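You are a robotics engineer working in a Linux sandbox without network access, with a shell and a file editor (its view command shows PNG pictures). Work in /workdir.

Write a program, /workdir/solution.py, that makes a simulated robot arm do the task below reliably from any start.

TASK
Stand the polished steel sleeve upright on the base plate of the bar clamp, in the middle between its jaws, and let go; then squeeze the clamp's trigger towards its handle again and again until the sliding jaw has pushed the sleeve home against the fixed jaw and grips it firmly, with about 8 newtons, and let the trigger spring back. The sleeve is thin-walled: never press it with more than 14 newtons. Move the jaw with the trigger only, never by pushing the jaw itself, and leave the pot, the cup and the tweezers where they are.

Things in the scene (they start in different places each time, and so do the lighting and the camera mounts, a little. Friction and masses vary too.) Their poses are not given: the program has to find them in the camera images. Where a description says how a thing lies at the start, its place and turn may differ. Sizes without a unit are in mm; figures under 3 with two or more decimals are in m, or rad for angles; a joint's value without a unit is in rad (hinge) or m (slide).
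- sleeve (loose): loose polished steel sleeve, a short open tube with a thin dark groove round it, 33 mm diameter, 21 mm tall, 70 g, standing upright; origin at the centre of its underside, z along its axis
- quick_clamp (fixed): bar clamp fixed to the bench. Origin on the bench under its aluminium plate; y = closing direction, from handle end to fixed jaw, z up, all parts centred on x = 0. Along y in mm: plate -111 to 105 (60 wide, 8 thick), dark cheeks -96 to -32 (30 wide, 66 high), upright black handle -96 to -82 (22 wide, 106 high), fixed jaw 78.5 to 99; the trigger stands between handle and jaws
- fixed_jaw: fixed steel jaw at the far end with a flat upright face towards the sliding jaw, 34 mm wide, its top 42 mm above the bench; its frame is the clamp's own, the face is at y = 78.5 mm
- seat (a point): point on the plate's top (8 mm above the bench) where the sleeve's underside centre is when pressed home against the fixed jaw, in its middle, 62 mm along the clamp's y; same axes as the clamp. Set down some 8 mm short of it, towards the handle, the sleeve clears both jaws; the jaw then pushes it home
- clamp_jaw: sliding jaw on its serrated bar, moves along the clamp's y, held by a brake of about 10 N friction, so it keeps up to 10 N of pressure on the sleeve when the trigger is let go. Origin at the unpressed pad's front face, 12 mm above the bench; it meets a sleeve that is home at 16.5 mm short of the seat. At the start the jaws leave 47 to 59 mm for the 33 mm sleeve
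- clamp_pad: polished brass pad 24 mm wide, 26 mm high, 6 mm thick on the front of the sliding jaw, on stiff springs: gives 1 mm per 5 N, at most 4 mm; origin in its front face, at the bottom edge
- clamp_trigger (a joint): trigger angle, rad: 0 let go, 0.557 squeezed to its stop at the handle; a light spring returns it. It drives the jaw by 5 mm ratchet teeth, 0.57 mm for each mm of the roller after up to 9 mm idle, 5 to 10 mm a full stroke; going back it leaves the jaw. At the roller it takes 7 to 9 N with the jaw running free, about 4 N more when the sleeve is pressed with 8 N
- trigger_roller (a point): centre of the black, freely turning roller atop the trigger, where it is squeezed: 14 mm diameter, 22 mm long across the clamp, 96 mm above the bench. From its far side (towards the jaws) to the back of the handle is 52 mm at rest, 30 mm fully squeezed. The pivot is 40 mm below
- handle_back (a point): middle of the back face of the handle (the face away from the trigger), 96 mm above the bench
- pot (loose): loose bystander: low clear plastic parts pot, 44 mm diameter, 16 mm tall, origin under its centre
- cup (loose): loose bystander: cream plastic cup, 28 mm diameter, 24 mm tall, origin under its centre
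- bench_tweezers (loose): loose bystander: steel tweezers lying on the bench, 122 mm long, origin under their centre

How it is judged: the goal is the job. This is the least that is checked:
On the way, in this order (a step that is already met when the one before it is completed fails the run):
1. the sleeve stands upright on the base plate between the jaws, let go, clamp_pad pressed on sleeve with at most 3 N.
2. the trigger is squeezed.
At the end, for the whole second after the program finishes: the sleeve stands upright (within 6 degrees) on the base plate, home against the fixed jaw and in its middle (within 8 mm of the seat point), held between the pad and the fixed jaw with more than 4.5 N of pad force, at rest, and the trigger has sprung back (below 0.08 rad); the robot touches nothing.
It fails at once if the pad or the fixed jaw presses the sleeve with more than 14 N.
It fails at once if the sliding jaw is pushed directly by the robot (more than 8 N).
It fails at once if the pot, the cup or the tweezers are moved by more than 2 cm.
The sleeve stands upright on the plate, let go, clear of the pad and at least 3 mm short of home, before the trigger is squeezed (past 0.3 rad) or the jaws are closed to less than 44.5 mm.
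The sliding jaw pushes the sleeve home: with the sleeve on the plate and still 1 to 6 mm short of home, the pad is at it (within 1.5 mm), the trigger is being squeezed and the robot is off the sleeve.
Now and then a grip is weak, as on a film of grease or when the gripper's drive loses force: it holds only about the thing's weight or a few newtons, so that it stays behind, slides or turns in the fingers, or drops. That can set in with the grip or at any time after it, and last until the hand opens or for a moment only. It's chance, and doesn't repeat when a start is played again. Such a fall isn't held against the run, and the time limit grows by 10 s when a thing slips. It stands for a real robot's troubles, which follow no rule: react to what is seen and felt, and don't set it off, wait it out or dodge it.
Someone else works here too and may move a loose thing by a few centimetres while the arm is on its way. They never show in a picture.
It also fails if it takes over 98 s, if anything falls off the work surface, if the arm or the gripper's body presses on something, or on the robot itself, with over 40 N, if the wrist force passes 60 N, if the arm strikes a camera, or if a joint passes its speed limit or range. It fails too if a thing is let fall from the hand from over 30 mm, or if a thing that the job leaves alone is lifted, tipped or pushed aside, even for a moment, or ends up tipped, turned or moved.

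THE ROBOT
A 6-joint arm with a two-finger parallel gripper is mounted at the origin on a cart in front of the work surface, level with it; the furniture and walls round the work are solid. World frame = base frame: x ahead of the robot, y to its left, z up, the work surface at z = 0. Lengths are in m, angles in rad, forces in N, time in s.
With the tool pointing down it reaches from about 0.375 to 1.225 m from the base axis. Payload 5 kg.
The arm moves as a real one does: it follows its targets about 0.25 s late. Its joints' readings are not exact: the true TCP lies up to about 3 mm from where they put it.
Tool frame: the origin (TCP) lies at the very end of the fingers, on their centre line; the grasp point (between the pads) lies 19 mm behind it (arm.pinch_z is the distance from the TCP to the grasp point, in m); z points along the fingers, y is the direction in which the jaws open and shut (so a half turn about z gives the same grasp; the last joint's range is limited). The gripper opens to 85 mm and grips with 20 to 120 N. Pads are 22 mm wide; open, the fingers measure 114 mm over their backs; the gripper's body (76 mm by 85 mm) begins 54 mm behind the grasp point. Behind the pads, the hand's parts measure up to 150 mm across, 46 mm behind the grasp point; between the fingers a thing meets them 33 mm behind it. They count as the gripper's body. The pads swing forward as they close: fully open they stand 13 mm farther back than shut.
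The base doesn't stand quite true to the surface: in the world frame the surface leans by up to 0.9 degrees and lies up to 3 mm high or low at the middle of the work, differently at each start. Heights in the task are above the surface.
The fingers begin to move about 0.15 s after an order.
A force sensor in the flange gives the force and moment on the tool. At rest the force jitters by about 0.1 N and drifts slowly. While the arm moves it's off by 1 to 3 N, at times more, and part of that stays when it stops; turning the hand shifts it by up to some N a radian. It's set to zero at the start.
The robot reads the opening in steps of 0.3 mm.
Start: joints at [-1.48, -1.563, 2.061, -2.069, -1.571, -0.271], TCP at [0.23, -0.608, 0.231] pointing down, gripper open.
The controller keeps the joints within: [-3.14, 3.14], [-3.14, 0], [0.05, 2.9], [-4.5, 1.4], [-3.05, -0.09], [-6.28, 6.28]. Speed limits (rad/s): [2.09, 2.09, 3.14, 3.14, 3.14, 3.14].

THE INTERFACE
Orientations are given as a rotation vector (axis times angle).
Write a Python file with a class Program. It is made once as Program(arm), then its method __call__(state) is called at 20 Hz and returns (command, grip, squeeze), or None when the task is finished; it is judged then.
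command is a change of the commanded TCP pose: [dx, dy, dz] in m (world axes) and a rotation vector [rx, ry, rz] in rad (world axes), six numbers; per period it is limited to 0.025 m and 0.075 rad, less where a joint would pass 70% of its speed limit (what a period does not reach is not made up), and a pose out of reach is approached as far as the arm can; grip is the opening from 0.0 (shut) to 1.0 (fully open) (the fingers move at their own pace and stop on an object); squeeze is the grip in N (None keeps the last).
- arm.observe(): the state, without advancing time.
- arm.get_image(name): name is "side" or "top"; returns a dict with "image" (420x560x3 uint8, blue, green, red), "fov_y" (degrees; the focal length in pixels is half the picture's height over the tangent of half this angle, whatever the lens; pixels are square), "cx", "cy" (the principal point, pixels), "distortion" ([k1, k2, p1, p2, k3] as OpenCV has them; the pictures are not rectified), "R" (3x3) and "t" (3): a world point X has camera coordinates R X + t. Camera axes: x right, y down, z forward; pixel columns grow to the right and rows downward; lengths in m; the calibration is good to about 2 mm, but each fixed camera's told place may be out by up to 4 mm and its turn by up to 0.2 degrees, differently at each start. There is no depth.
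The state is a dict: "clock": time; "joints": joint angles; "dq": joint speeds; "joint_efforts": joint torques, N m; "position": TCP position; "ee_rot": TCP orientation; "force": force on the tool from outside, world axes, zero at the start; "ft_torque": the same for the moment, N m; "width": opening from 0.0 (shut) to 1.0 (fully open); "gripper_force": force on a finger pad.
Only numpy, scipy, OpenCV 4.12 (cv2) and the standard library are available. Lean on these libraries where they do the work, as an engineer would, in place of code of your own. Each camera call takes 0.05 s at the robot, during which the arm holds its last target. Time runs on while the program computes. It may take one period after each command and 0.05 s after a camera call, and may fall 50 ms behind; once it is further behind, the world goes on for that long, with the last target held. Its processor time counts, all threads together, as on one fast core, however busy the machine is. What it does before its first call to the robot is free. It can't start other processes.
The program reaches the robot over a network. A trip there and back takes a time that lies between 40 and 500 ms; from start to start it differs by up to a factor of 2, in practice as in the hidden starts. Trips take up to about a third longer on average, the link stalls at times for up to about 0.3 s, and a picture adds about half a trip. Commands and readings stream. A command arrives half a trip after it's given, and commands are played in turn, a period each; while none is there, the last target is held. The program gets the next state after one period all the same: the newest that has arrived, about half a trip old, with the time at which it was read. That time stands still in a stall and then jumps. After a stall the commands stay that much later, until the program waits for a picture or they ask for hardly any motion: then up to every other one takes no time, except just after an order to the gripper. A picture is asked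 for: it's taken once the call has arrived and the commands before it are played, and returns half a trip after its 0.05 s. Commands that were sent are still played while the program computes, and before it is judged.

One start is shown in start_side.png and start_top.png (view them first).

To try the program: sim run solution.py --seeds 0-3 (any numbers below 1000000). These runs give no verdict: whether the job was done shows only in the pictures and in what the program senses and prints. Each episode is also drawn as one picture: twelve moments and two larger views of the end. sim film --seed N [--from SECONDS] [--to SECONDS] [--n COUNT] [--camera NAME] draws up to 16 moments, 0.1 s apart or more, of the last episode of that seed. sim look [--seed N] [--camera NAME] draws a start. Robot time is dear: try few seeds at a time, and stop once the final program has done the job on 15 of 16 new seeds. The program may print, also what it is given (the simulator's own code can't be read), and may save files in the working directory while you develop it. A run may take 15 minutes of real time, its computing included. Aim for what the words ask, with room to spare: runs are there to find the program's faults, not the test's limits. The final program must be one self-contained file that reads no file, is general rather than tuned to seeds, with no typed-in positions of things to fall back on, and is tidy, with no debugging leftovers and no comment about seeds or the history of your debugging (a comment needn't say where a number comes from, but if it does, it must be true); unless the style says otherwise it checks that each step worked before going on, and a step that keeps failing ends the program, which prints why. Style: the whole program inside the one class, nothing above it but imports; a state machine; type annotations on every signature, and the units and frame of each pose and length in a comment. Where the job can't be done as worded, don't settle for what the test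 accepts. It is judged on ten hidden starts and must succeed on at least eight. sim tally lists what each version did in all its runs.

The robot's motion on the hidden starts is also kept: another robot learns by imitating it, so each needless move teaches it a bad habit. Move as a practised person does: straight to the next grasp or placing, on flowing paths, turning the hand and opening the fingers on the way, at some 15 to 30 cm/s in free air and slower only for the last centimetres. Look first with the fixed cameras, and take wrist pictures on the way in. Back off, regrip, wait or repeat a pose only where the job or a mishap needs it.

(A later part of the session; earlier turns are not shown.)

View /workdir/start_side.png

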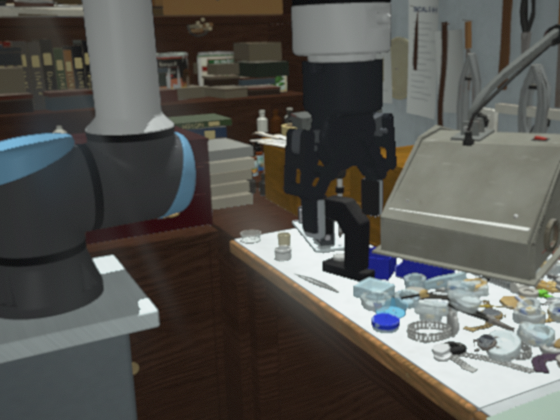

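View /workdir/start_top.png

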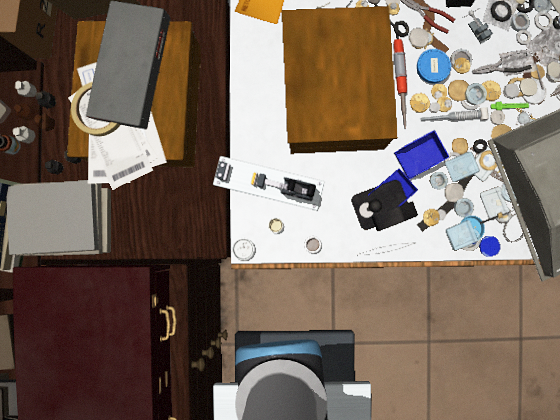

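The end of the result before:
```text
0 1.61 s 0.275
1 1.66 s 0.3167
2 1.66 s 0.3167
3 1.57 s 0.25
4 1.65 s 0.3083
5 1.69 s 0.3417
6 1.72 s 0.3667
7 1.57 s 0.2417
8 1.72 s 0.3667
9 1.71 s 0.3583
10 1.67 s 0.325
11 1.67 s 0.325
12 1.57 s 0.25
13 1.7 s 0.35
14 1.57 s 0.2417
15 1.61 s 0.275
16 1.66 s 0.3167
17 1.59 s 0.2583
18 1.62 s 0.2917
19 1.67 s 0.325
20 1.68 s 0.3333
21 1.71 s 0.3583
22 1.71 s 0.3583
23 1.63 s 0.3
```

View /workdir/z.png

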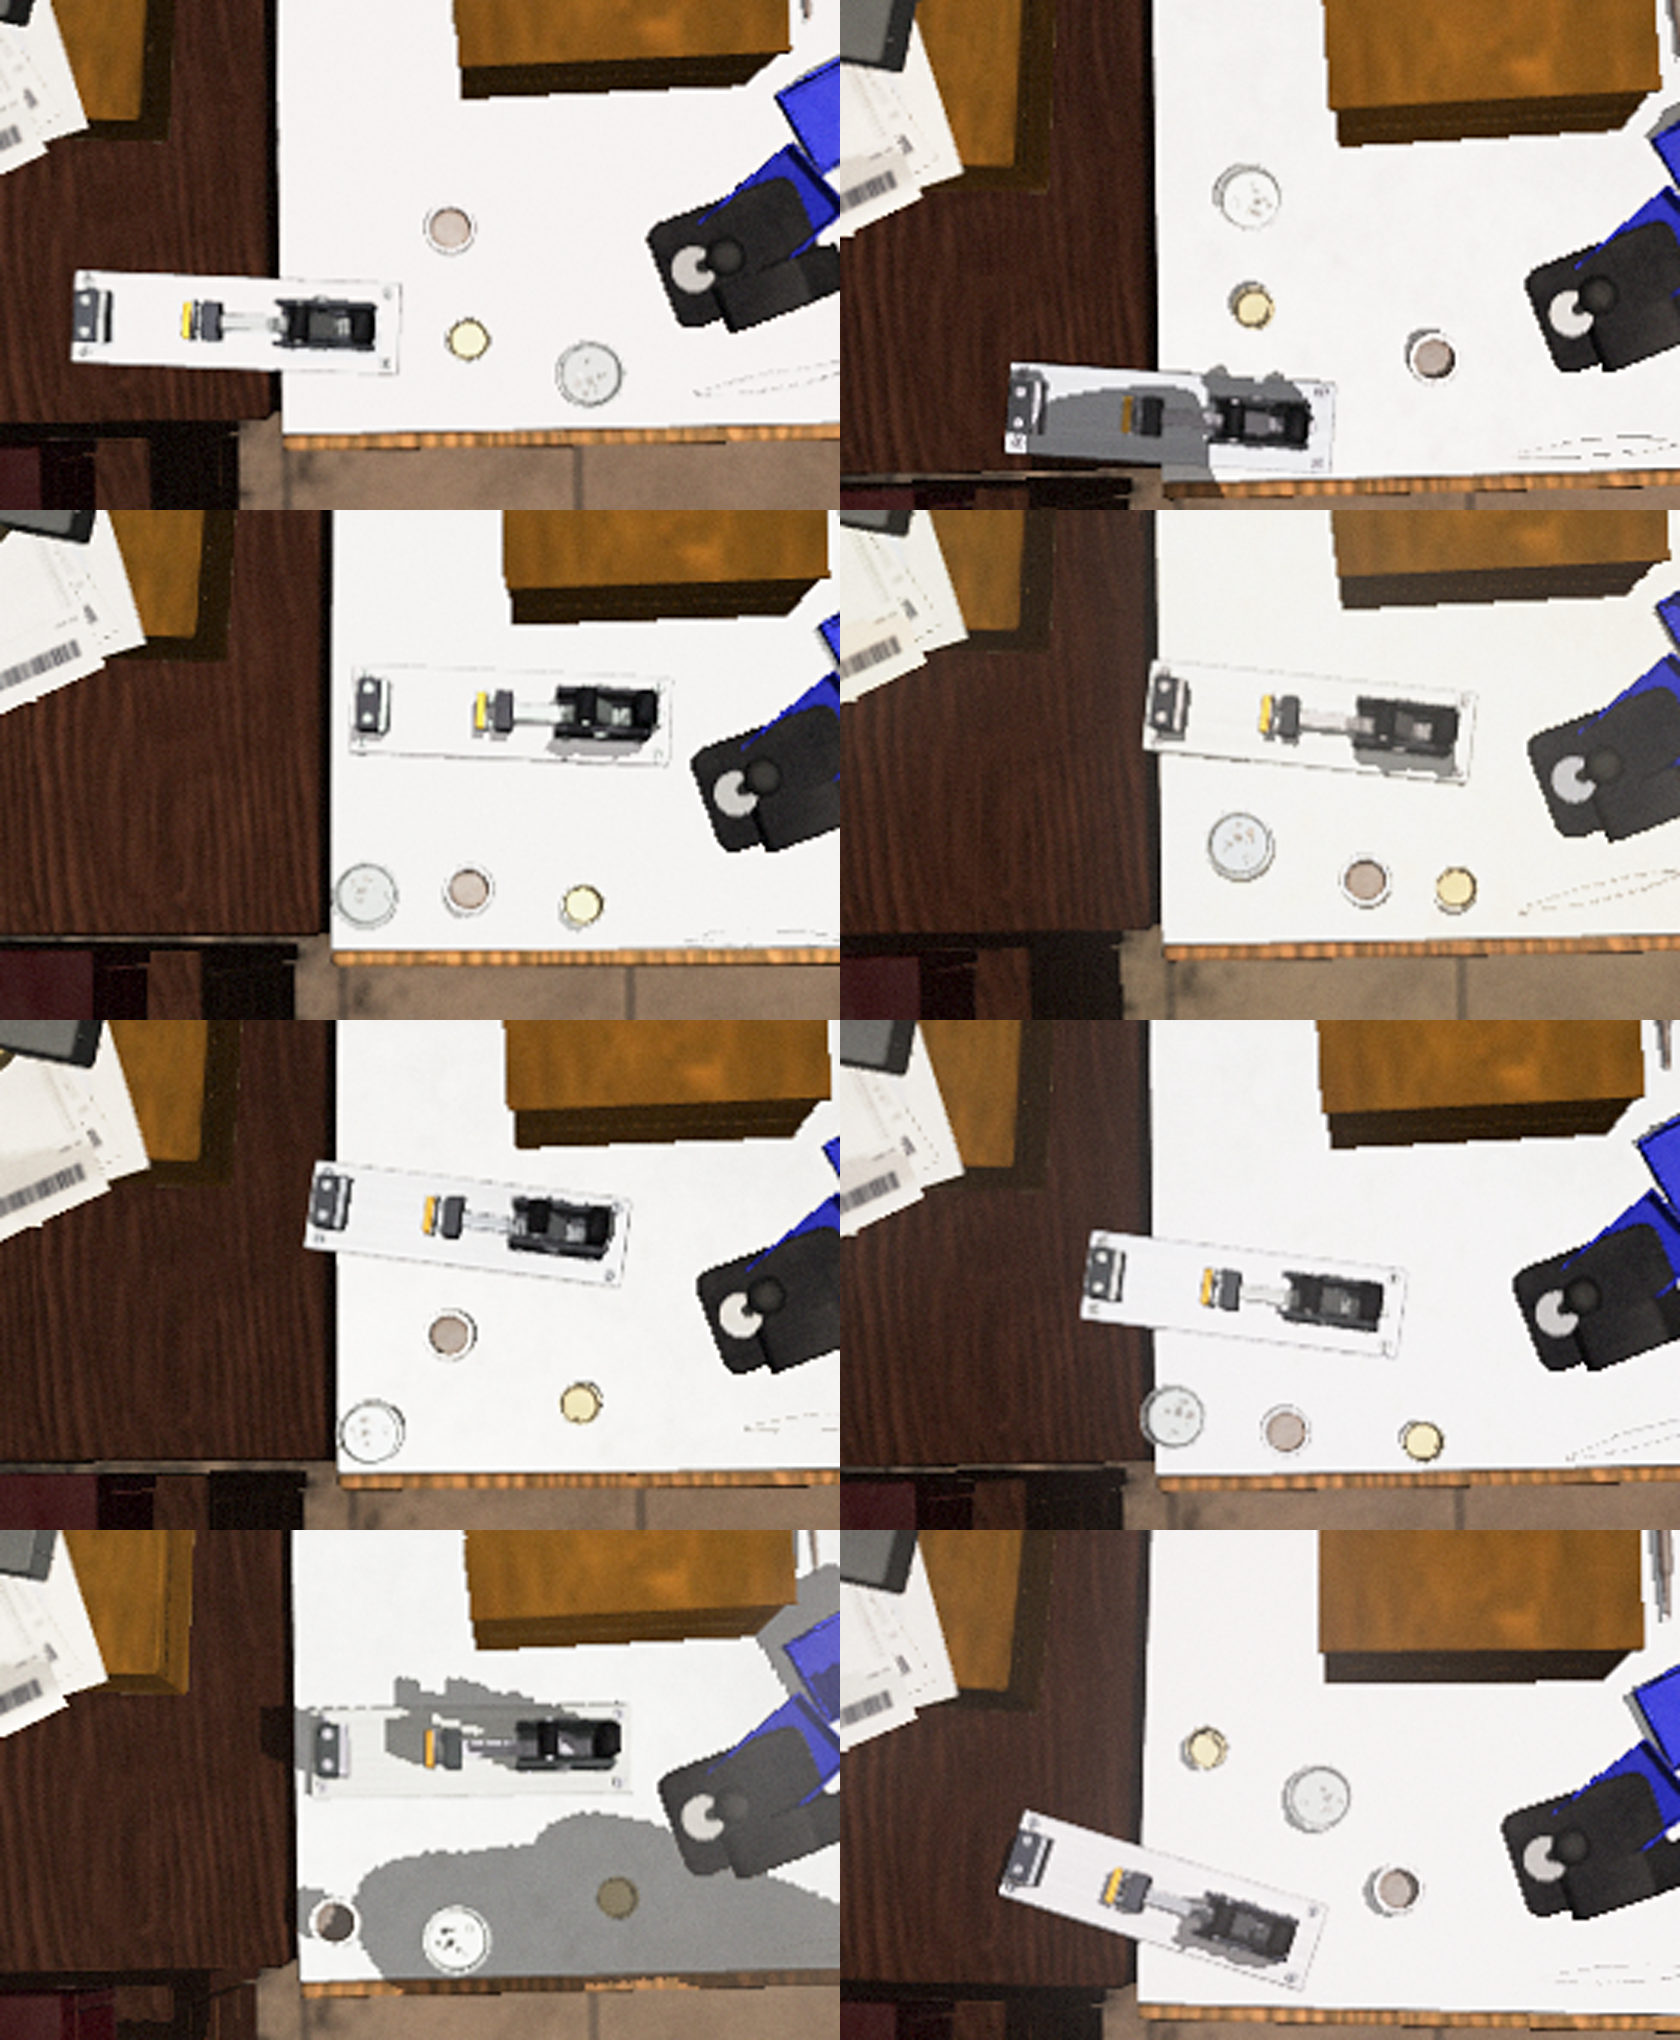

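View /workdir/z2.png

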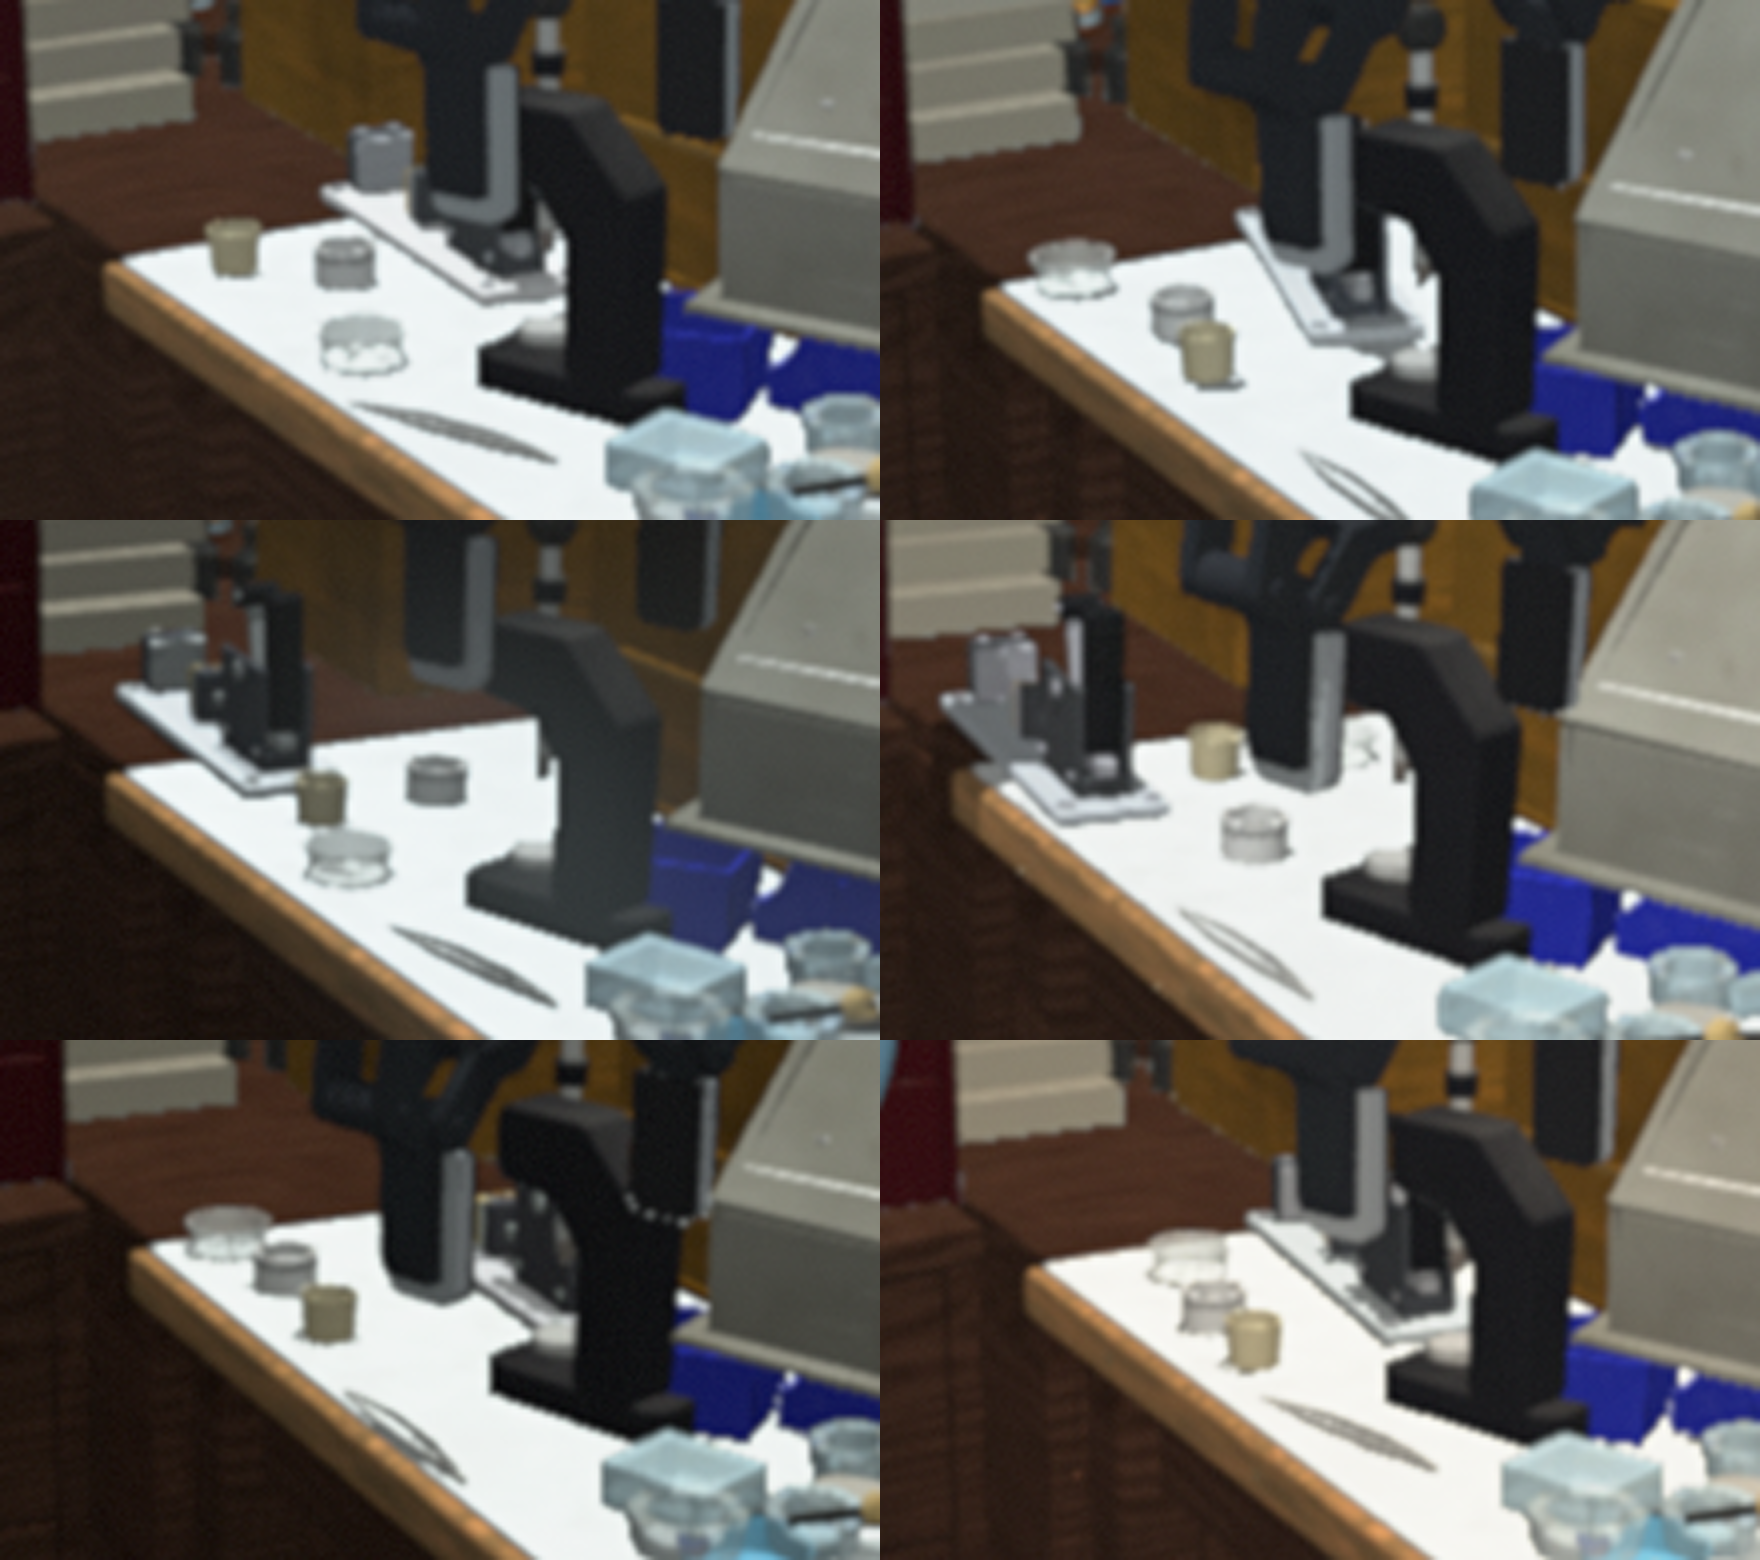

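```bash
cd /workdir; cat > dev/v.py <<'E'
import numpy as np, cv2, pickle
def load(s): return pickle.load(open(f'/workdir/data/cap_{s}.pkl','rb'))
def proj(c,P):
    P=np.asarray(P,float); X=P@c['R'].T+c['t']; u=X[...,:2]/X[...,2:]
    r2=(u**2).sum(-1,keepdims=True); f=210/np.tan(np.radians(c['fov_y'])/2)
    return u*(1+c['distortion'][0]*r2)*f+[c['cx'],c['cy']]
def ray(c,uv):
    f=210/np.tan(np.radians(c['fov_y'])/2); K=np.array([[f,0,c['cx']],[0,f,c['cy']],[0,0,1]])
    n=cv2.undistortPoints(np.array([[uv]],float),K,c['distortion'])[0,0]
    return -c['R'].T@c['t'], c['R'].T@np.array([n[0],n[1],1])
def back(c,uv,z):
    o,d=ray(c,uv); return o+d*(z-o[2])/d[2]
def tri(a,ua,b,ub):
    o1,d1=ray(a,ua);o2,d2=ray(b,ub); k=np.linalg.lstsq(np.c_[d1,-d2],o2-o1,rcond=None)[0]
    return (o1+k[0]*d1+o2+k[1]*d2)/2, np.linalg.norm(o1+k[0]*d1-o2-k[1]*d2)
def ortho(c,ctr,yaw,z,xr,yr,step,img=None,interp=cv2.INTER_CUBIC):
    x,y=np.meshgrid(np.arange(*xr,step),np.arange(*yr,step),indexing='ij')
    P=np.stack([ctr[0]+x*np.cos(yaw)-y*np.sin(yaw),ctr[1]+x*np.sin(yaw)+y*np.cos(yaw),x*0+z],-1)
    u=proj(c,P).astype('f4'); return cv2.remap(c['image'] if img is None else img,u[...,0],u[...,1],interp)
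def coarse(c):
    g=cv2.cvtColor(c['image'],cv2.COLOR_BGR2GRAY).astype('f4')
    o=ortho(c,(0,0),0,.05,(.25,.8),(-.35,.45),.002,np.log(g+20))
    best=(-1,)
    for yaw in np.radians(np.arange(-45,45,2)):
        x,y=np.meshgrid(np.arange(-60,61)*2.,np.arange(-60,61)*2.,indexing='ij')
        a=x*np.cos(yaw)+y*np.sin(yaw); b=-x*np.sin(yaw)+y*np.cos(yaw)
        m=(abs(a)<27)&(b>-108)&(b<102)
        dark=(abs(a)<15)&(b>-96)&(b<-32)|(abs(a)<17)&(b>80)&(b<99)|(abs(a)<13)&(b>-1)&(b<12)
        T=np.where(dark,-1.,0); T=(T-T[m].mean())*m
        r=cv2.matchTemplate(o,(T/abs(T).sum()).astype('f4'),cv2.TM_CCORR)
        i=np.unravel_index(r.argmax(),r.shape)
        if r[i]>best[0]: best=(r[i],.25+(i[0]+60)*.002,-.35+(i[1]+60)*.002,yaw)
    return best
E
cat > dev/a1.py <<'E'
from v import *
ims=[]
for s in range(24):
    c=load(s)['top']; b=coarse(c); print(s,np.round(b,3),np.round(-c['R'].T@c['t'],3))
    o=ortho(c,b[1:3],b[3],.04,(-.04,.04),(-.12,.12),.0004); cv2.putText(o,str(s),(5,20),0,.7,(0,0,255),2); ims.append(o)
cv2.imwrite('../z.png',np.vstack([np.hstack(ims[i*3:i*3+3]) for i in range(8)]))
d=load(0)
cv2.imwrite('../z2.png',np.hstack([cv2.resize(d[k]['image'],None,fx=2,fy=2,interpolation=cv2.INTER_CUBIC) for k in ('top','side')]))
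E
cd dev; python3 a1.py
```

View /workdir/z.png

View /workdir/z2.png

```text
0 [ 0.486  0.562  0.054 -0.087] [ 0.433 -0.004  1.4  ]
1 [0.48  0.622 0.038 0.017] [ 0.452 -0.002  1.395]
2 [0.537 0.626 0.036 0.017] [ 0.416 -0.025  1.42 ]
3 [ 0.506  0.628  0.032 -0.052] [ 0.414 -0.017  1.413]
4 [0.495 0.62  0.034 0.017] [ 4.490e-01 -1.000e-03  1.395e+00]
5 [0.542 0.62  0.032 0.052] [ 0.411 -0.023  1.42 ]
6 [0.349 0.624 0.032 0.017] [ 0.435 -0.027  1.424]
7 [0.499 0.626 0.036 0.017] [ 0.427 -0.01   1.391]
8 [ 0.536  0.624  0.034 -0.017] [0.417 0.005 1.411]
9 [0.541 0.628 0.036 0.017] [ 0.421 -0.003  1.417]
10 [ 0.41   0.55   0.01  -0.052] [ 0.438 -0.015  1.426]
11 [0.519 0.616 0.032 0.017] [4.050e-01 1.000e-03 1.388e+00]
12 [0.533 0.622 0.036 0.017] [ 0.402 -0.002  1.424]
13 [0.353 0.626 0.034 0.017] [ 0.447 -0.025  1.4  ]
14 [0.467 0.62  0.038 0.017] [ 0.401 -0.003  1.39 ]
15 [0.355 0.622 0.036 0.017] [ 0.409 -0.036  1.387]
16 [0.527 0.622 0.03  0.017] [ 0.413 -0.     1.425]
17 [0.359 0.62  0.034 0.017] [ 0.428 -0.013  1.39 ]
18 [0.511 0.622 0.038 0.017] [ 0.387 -0.02   1.419]
19 [0.44  0.624 0.038 0.017] [ 0.403 -0.025  1.42 ]
20 [0.395 0.544 0.002 0.017] [0.428 0.016 1.416]
21 [ 0.351  0.472 -0.15   0.332] [ 0.452 -0.006  1.428]
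22 [0.489 0.622 0.034 0.017] [ 0.447 -0.005  1.425]
23 [0.487 0.624 0.032 0.017] [0.41  0.009 1.423]
```

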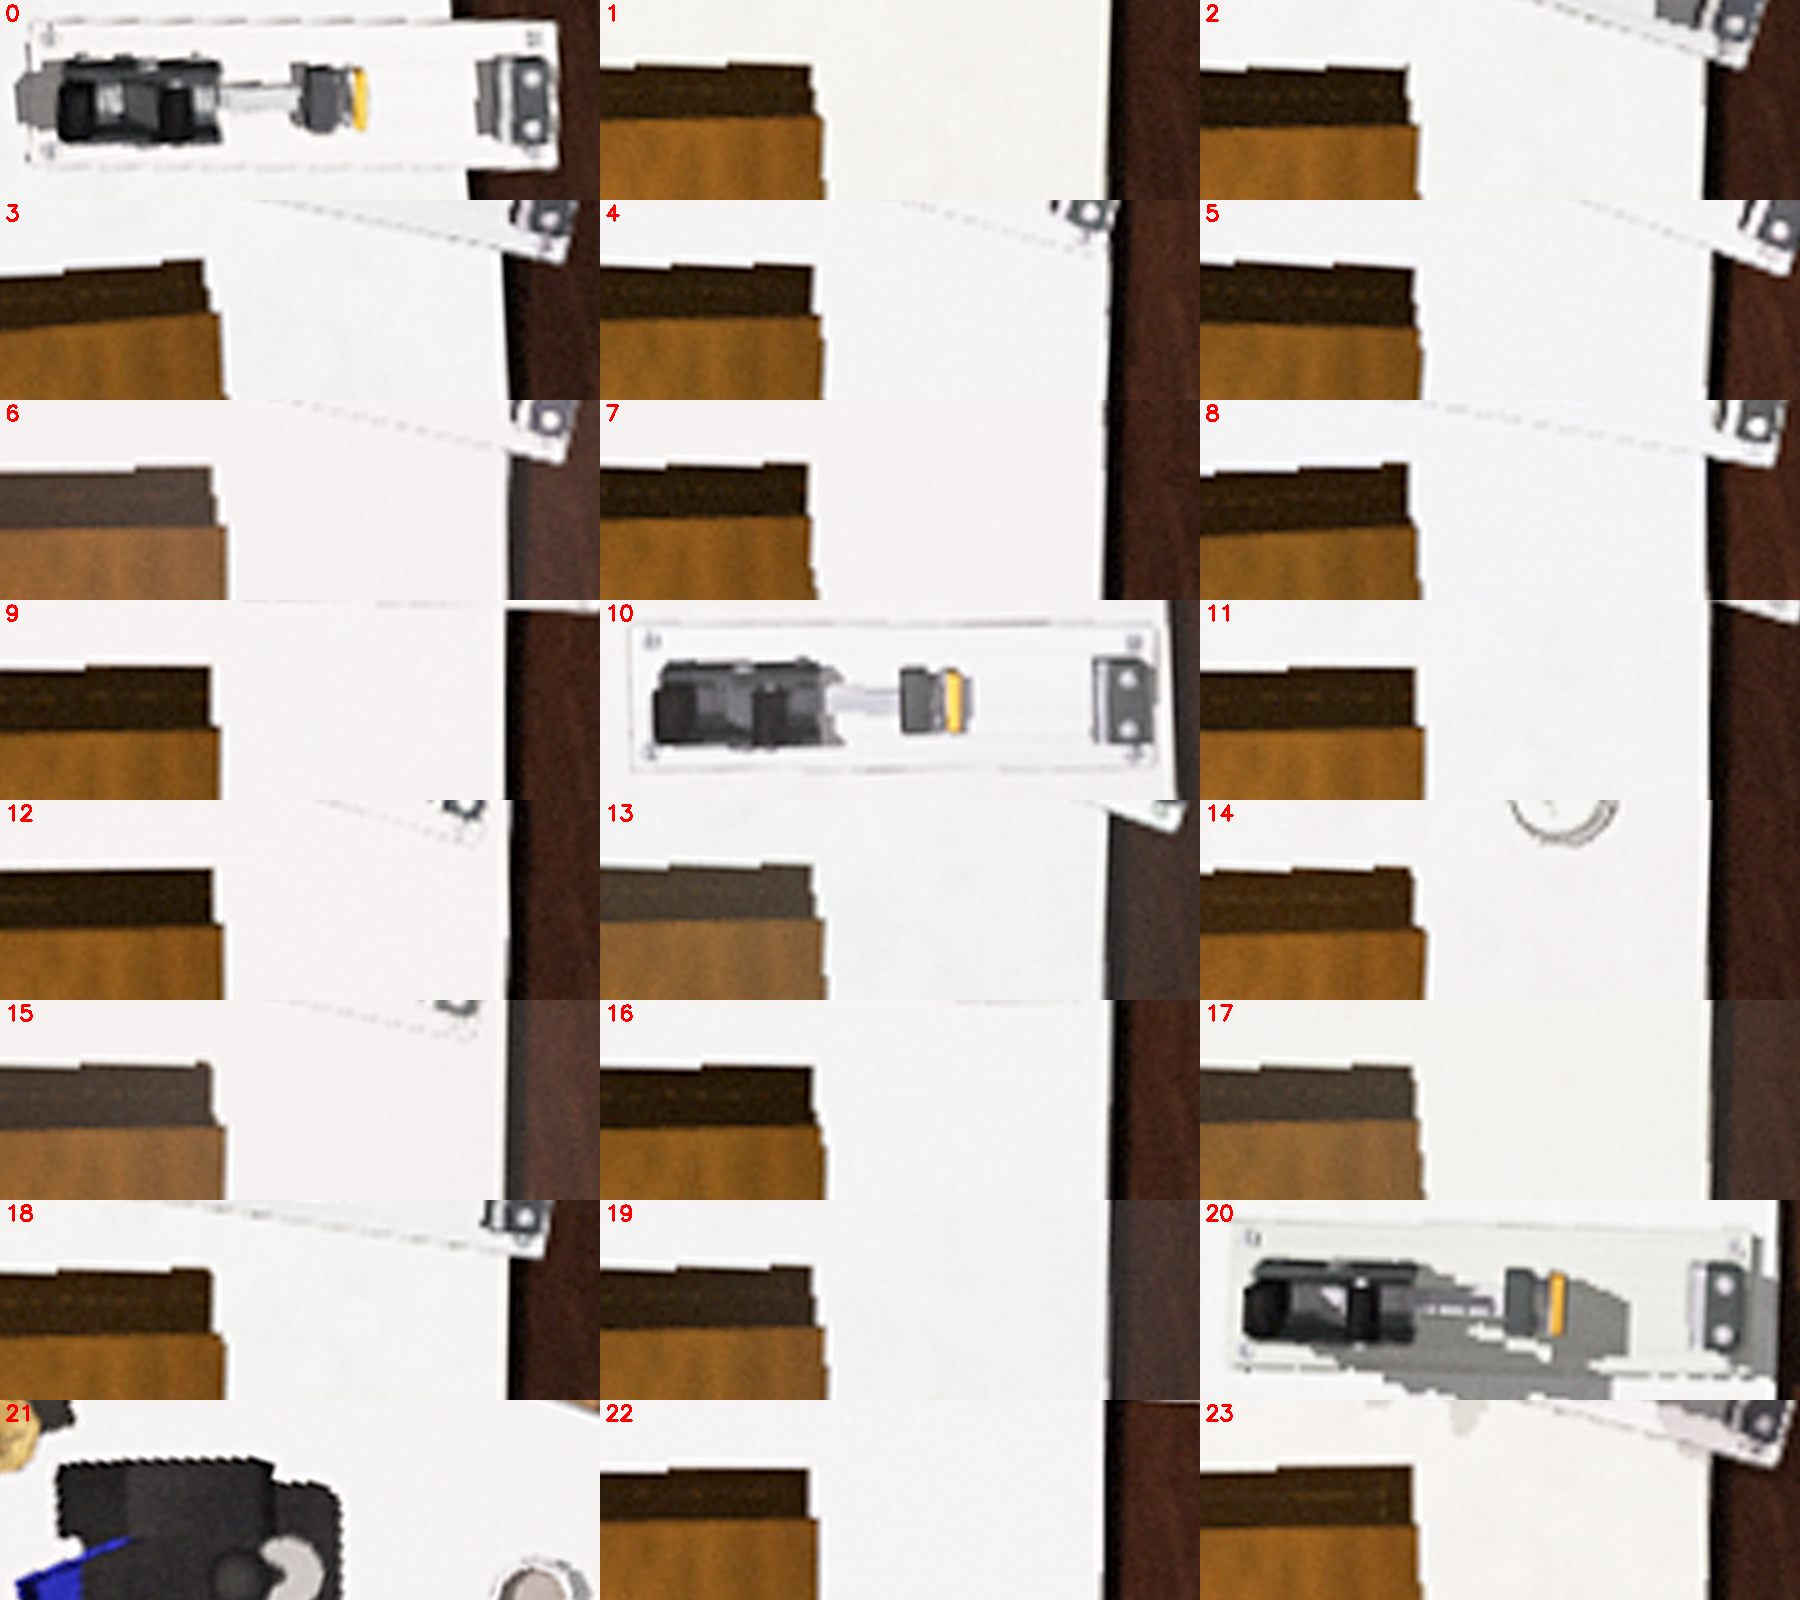

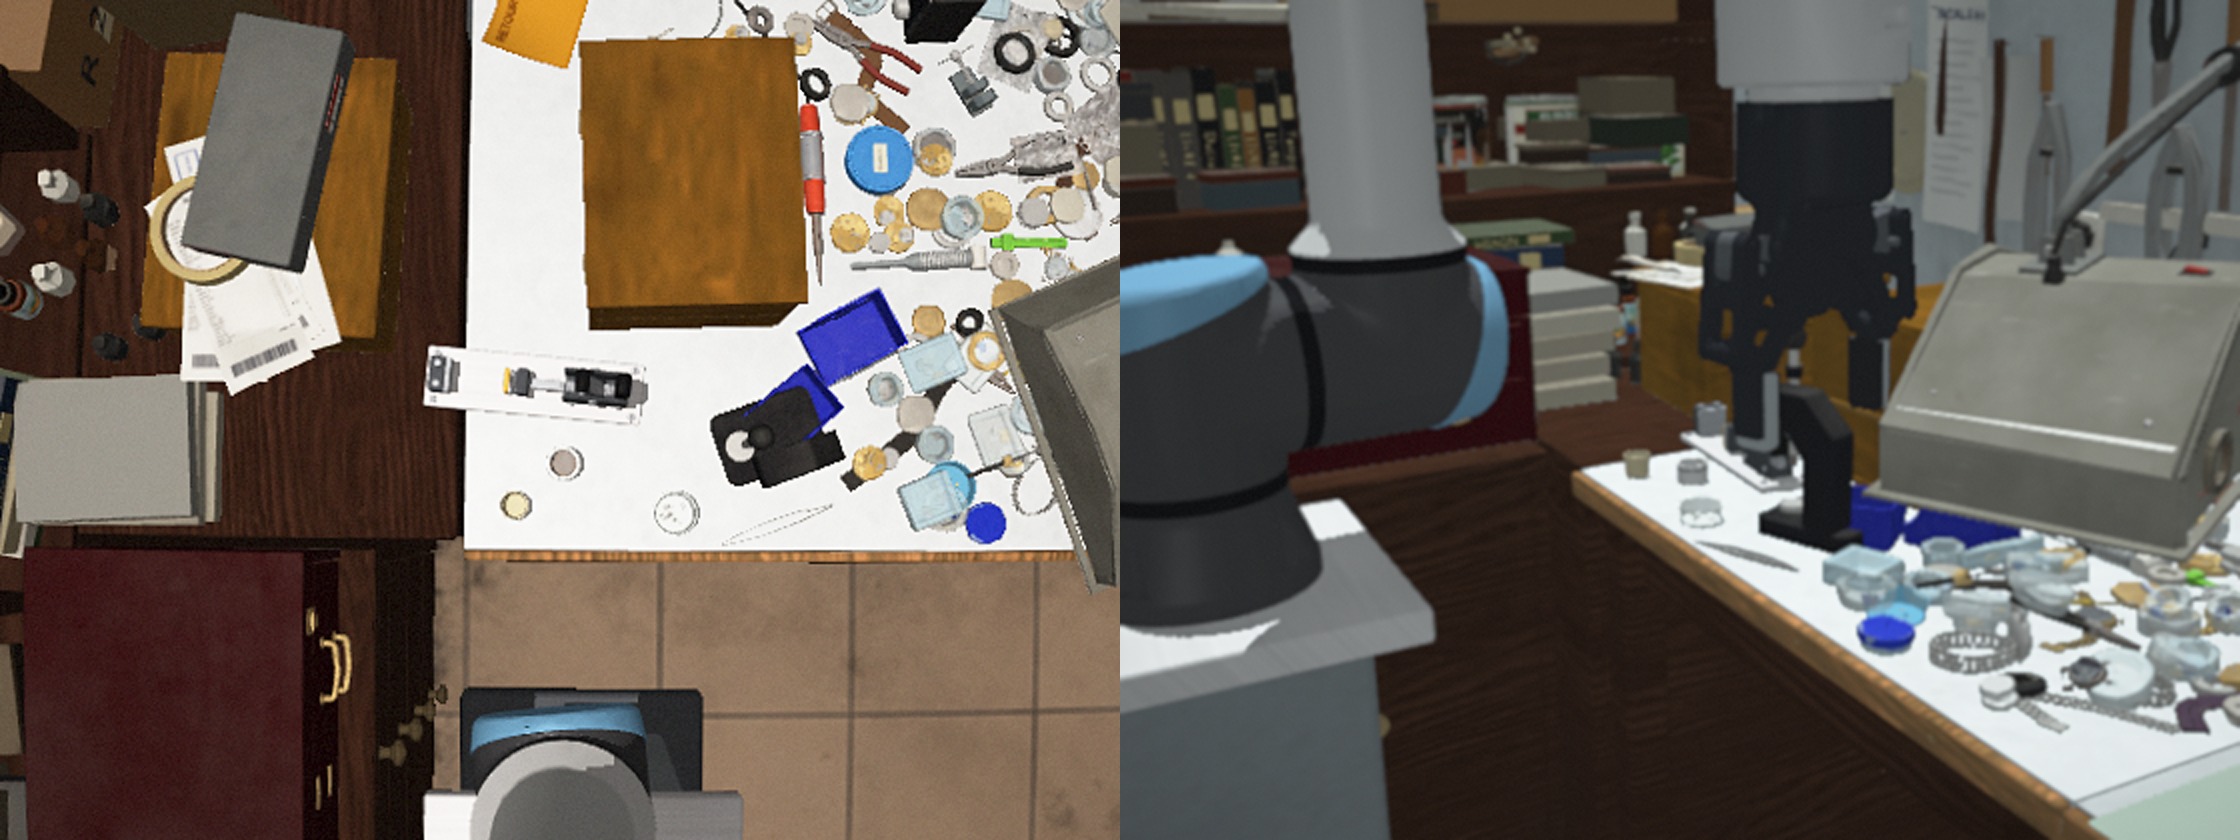

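```bash
cd /workdir/dev; cat >> v.py <<'E'
from scipy import ndimage as ndi, optimize
def samp(img,c,P):
    u=proj(c,P); return ndi.map_coordinates(img,[u[...,1],u[...,0]],order=1,mode='nearest')
def toW(pose,P):
    pose=np.asarray(pose); x,y,a=[pose[...,i,None] for i in range(3)]
    X=x+P[:,0]*np.cos(a)-P[:,1]*np.sin(a); Y=y+P[:,0]*np.sin(a)+P[:,1]*np.cos(a)
    return np.stack([X,Y,X*0+P[:,2]],-1)
def patch(xs,ys,z): return np.array([(x,y,z) for x in xs for y in ys])/1000
def coarse2(c):
    im=c['image'].astype('f4'); b,g,r=cv2.split(im)
    L=np.log(im.mean(2)+20); Y=(np.minimum(r,g*1.3)-b)/(r+40)
    Yh=cv2.morphologyEx(cv2.GaussianBlur(Y,(0,0),.8),cv2.MORPH_TOPHAT,np.ones((7,7),'u1'))
    n,lab,st,cen=cv2.connectedComponentsWithStats((Yh>.2).astype('u1'))
    out=[]
    for i in range(1,n):
        if not 10<=st[i,4]<=90: continue
        p=back(c,cen[i],.038)
        a,d=[q.ravel() for q in np.meshgrid(np.radians(np.arange(0,360,3)),np.arange(.014,.032,.003))]
        pose=np.c_[p[0]+d*np.sin(a),p[1]-d*np.cos(a),a]
        m=lambda xs,ys,z: samp(L,c,toW(pose,patch(xs,ys,z))).mean(-1)
        body=m((-7,7),(-90,-70,-52),90); jaw=m((-4,0,4),(88,94),42)
        t=np.array([m((-24,),(-85,-65,-45),8)-body,m((24,),(-85,-65,-45),8)-body,m((-24,),(82,90),8)-jaw,m((24,),(82,90),8)-jaw,m((-15,0,15),(45,60),8)-jaw,m((-18,18),(-22,-12),8)-body])
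        sc=np.sqrt(np.clip(t,0,1)).sum(0)+3*np.minimum(t.min(0),.5)
        k=sc.argmax(); out.append((sc[k],*pose[k],d[k]))
    return sorted(out,reverse=True)
E
cat > a1.py <<'E'
from v import *
import time
ims=[]
for s in range(24):
    c=load(s)['top']; t=time.time(); o=coarse2(c); b=o[0]; print(s,np.round(b,3),np.round(o[1],2),len(o),round(time.time()-t,2))
    o=ortho(c,b[1:3],b[3],.04,(-.04,.04),(-.12,.12),.0004); cv2.putText(o,str(s),(5,20),0,.7,(0,0,255),2); ims.append(o)
cv2.imwrite('../z.png',np.vstack([np.hstack(ims[i*3:i*3+3]) for i in range(8)]))
d=load(0)
T=lambda a,b: print(np.round(tri(d['top'],np.array(a)/2,d['side'],(np.array(b)-[1120,0])/2)[0],3),tri(d['top'],np.array(a)/2,d['side'],(np.array(b)-[1120,0])/2)[1])
T((1090,595),(2190,565));T((992,310),(1865,492));T((762,436),(1795,325));T((565,463),(1692,465));T((590,302),(1640,290))
E
python3 a1.py
```

View /workdir/z.png

```text
0 [7.469 0.562 0.064 6.178 0.014] [ 6.44  0.57 -0.2   2.04  0.01] 25 0.35
1 [7.4   0.528 0.063 6.074 0.014] [ 6.95  0.84 -0.31  1.26  0.02] 32 0.4
2 [7.398 0.554 0.041 5.969 0.023] [ 6.84  0.92 -0.29  0.21  0.01] 31 0.41
3 [7.5   0.57  0.059 6.021 0.014] [ 6.94  0.92 -0.29  0.26  0.01] 25 0.34
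4 [7.5   0.553 0.036 6.021 0.014] [ 6.32  0.56 -0.2   2.04  0.01] 28 0.37
5 [7.349 0.573 0.049 0.628 0.032] [ 6.23  0.78 -0.57  4.87  0.02] 26 0.33
6 [6.922 0.567 0.082 2.932 0.014] [ 6.74  0.95 -0.28  0.99  0.03] 29 0.37
7 [7.5   0.471 0.161 6.231 0.017] [ 6.24  0.77 -0.52  6.18  0.02] 28 0.35
8 [7.466 0.583 0.045 0.524 0.026] [ 5.94  0.57 -0.2   2.09  0.02] 32 0.39
9 [7.163 0.582 0.048 0.681 0.032] [ 6.4   0.69 -0.32  5.29  0.02] 29 0.41
10 [7.158 0.553 0.049 3.089 0.017] [ 6.42  0.6  -0.3   0.31  0.02] 32 0.42
11 [7.5   0.533 0.075 5.969 0.014] [ 5.8   0.94 -0.28  1.05  0.03] 25 0.36
12 [7.25  0.549 0.03  6.021 0.014] [ 6.54  0.95 -0.28  0.99  0.03] 29 0.39
13 [7.383 0.542 0.064 5.969 0.02 ] [ 5.6   0.93 -0.28  0.94  0.01] 24 0.34
14 [7.282 0.437 0.128 6.178 0.014] [ 6.72  0.46 -0.39  0.94  0.03] 28 0.39
15 [7.037 0.556 0.05  3.037 0.017] [ 6.57  0.84 -0.31  1.26  0.02] 28 0.35
16 [7.262 0.55  0.044 3.194 0.029] [ 5.92  0.95 -0.28  0.99  0.03] 32 0.43
17 [7.068 0.543 0.063 2.985 0.014] [ 6.76  0.84 -0.32  1.2   0.02] 25 0.32
18 [7.168 0.564 0.034 6.178 0.026] [6.5  0.48 0.6  5.18 0.02] 27 0.38
19 [7.278 0.518 0.063 6.126 0.023] [ 6.25  0.57 -0.19  2.04  0.02] 28 0.4
20 [7.28  0.542 0.045 3.299 0.02 ] [ 6.32  0.95 -0.29  0.89  0.03] 24 0.31
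21 [7.418 0.471 0.12  5.969 0.02 ] [ 6.59  0.96 -0.28  0.99  0.03] 27 0.36
22 [7.196 0.549 0.095 3.089 0.02 ] [ 6.05  0.9  -0.25  4.19  0.03] 26 0.34
23 [7.299 0.557 0.047 6.021 0.029] [ 6.52  0.95 -0.28  0.99  0.03] 32 0.43
[ 0.422 -0.554  0.099] 0.19179661071958415
[ 0.551 -0.337  0.1  ] 0.17428950895933804
[ 0.501 -0.153  0.191] 0.000778389020836935
[0.482 0.021 0.017] 0.0034850127466882217
[0.531 0.032 0.211] 0.1784651489466407
```

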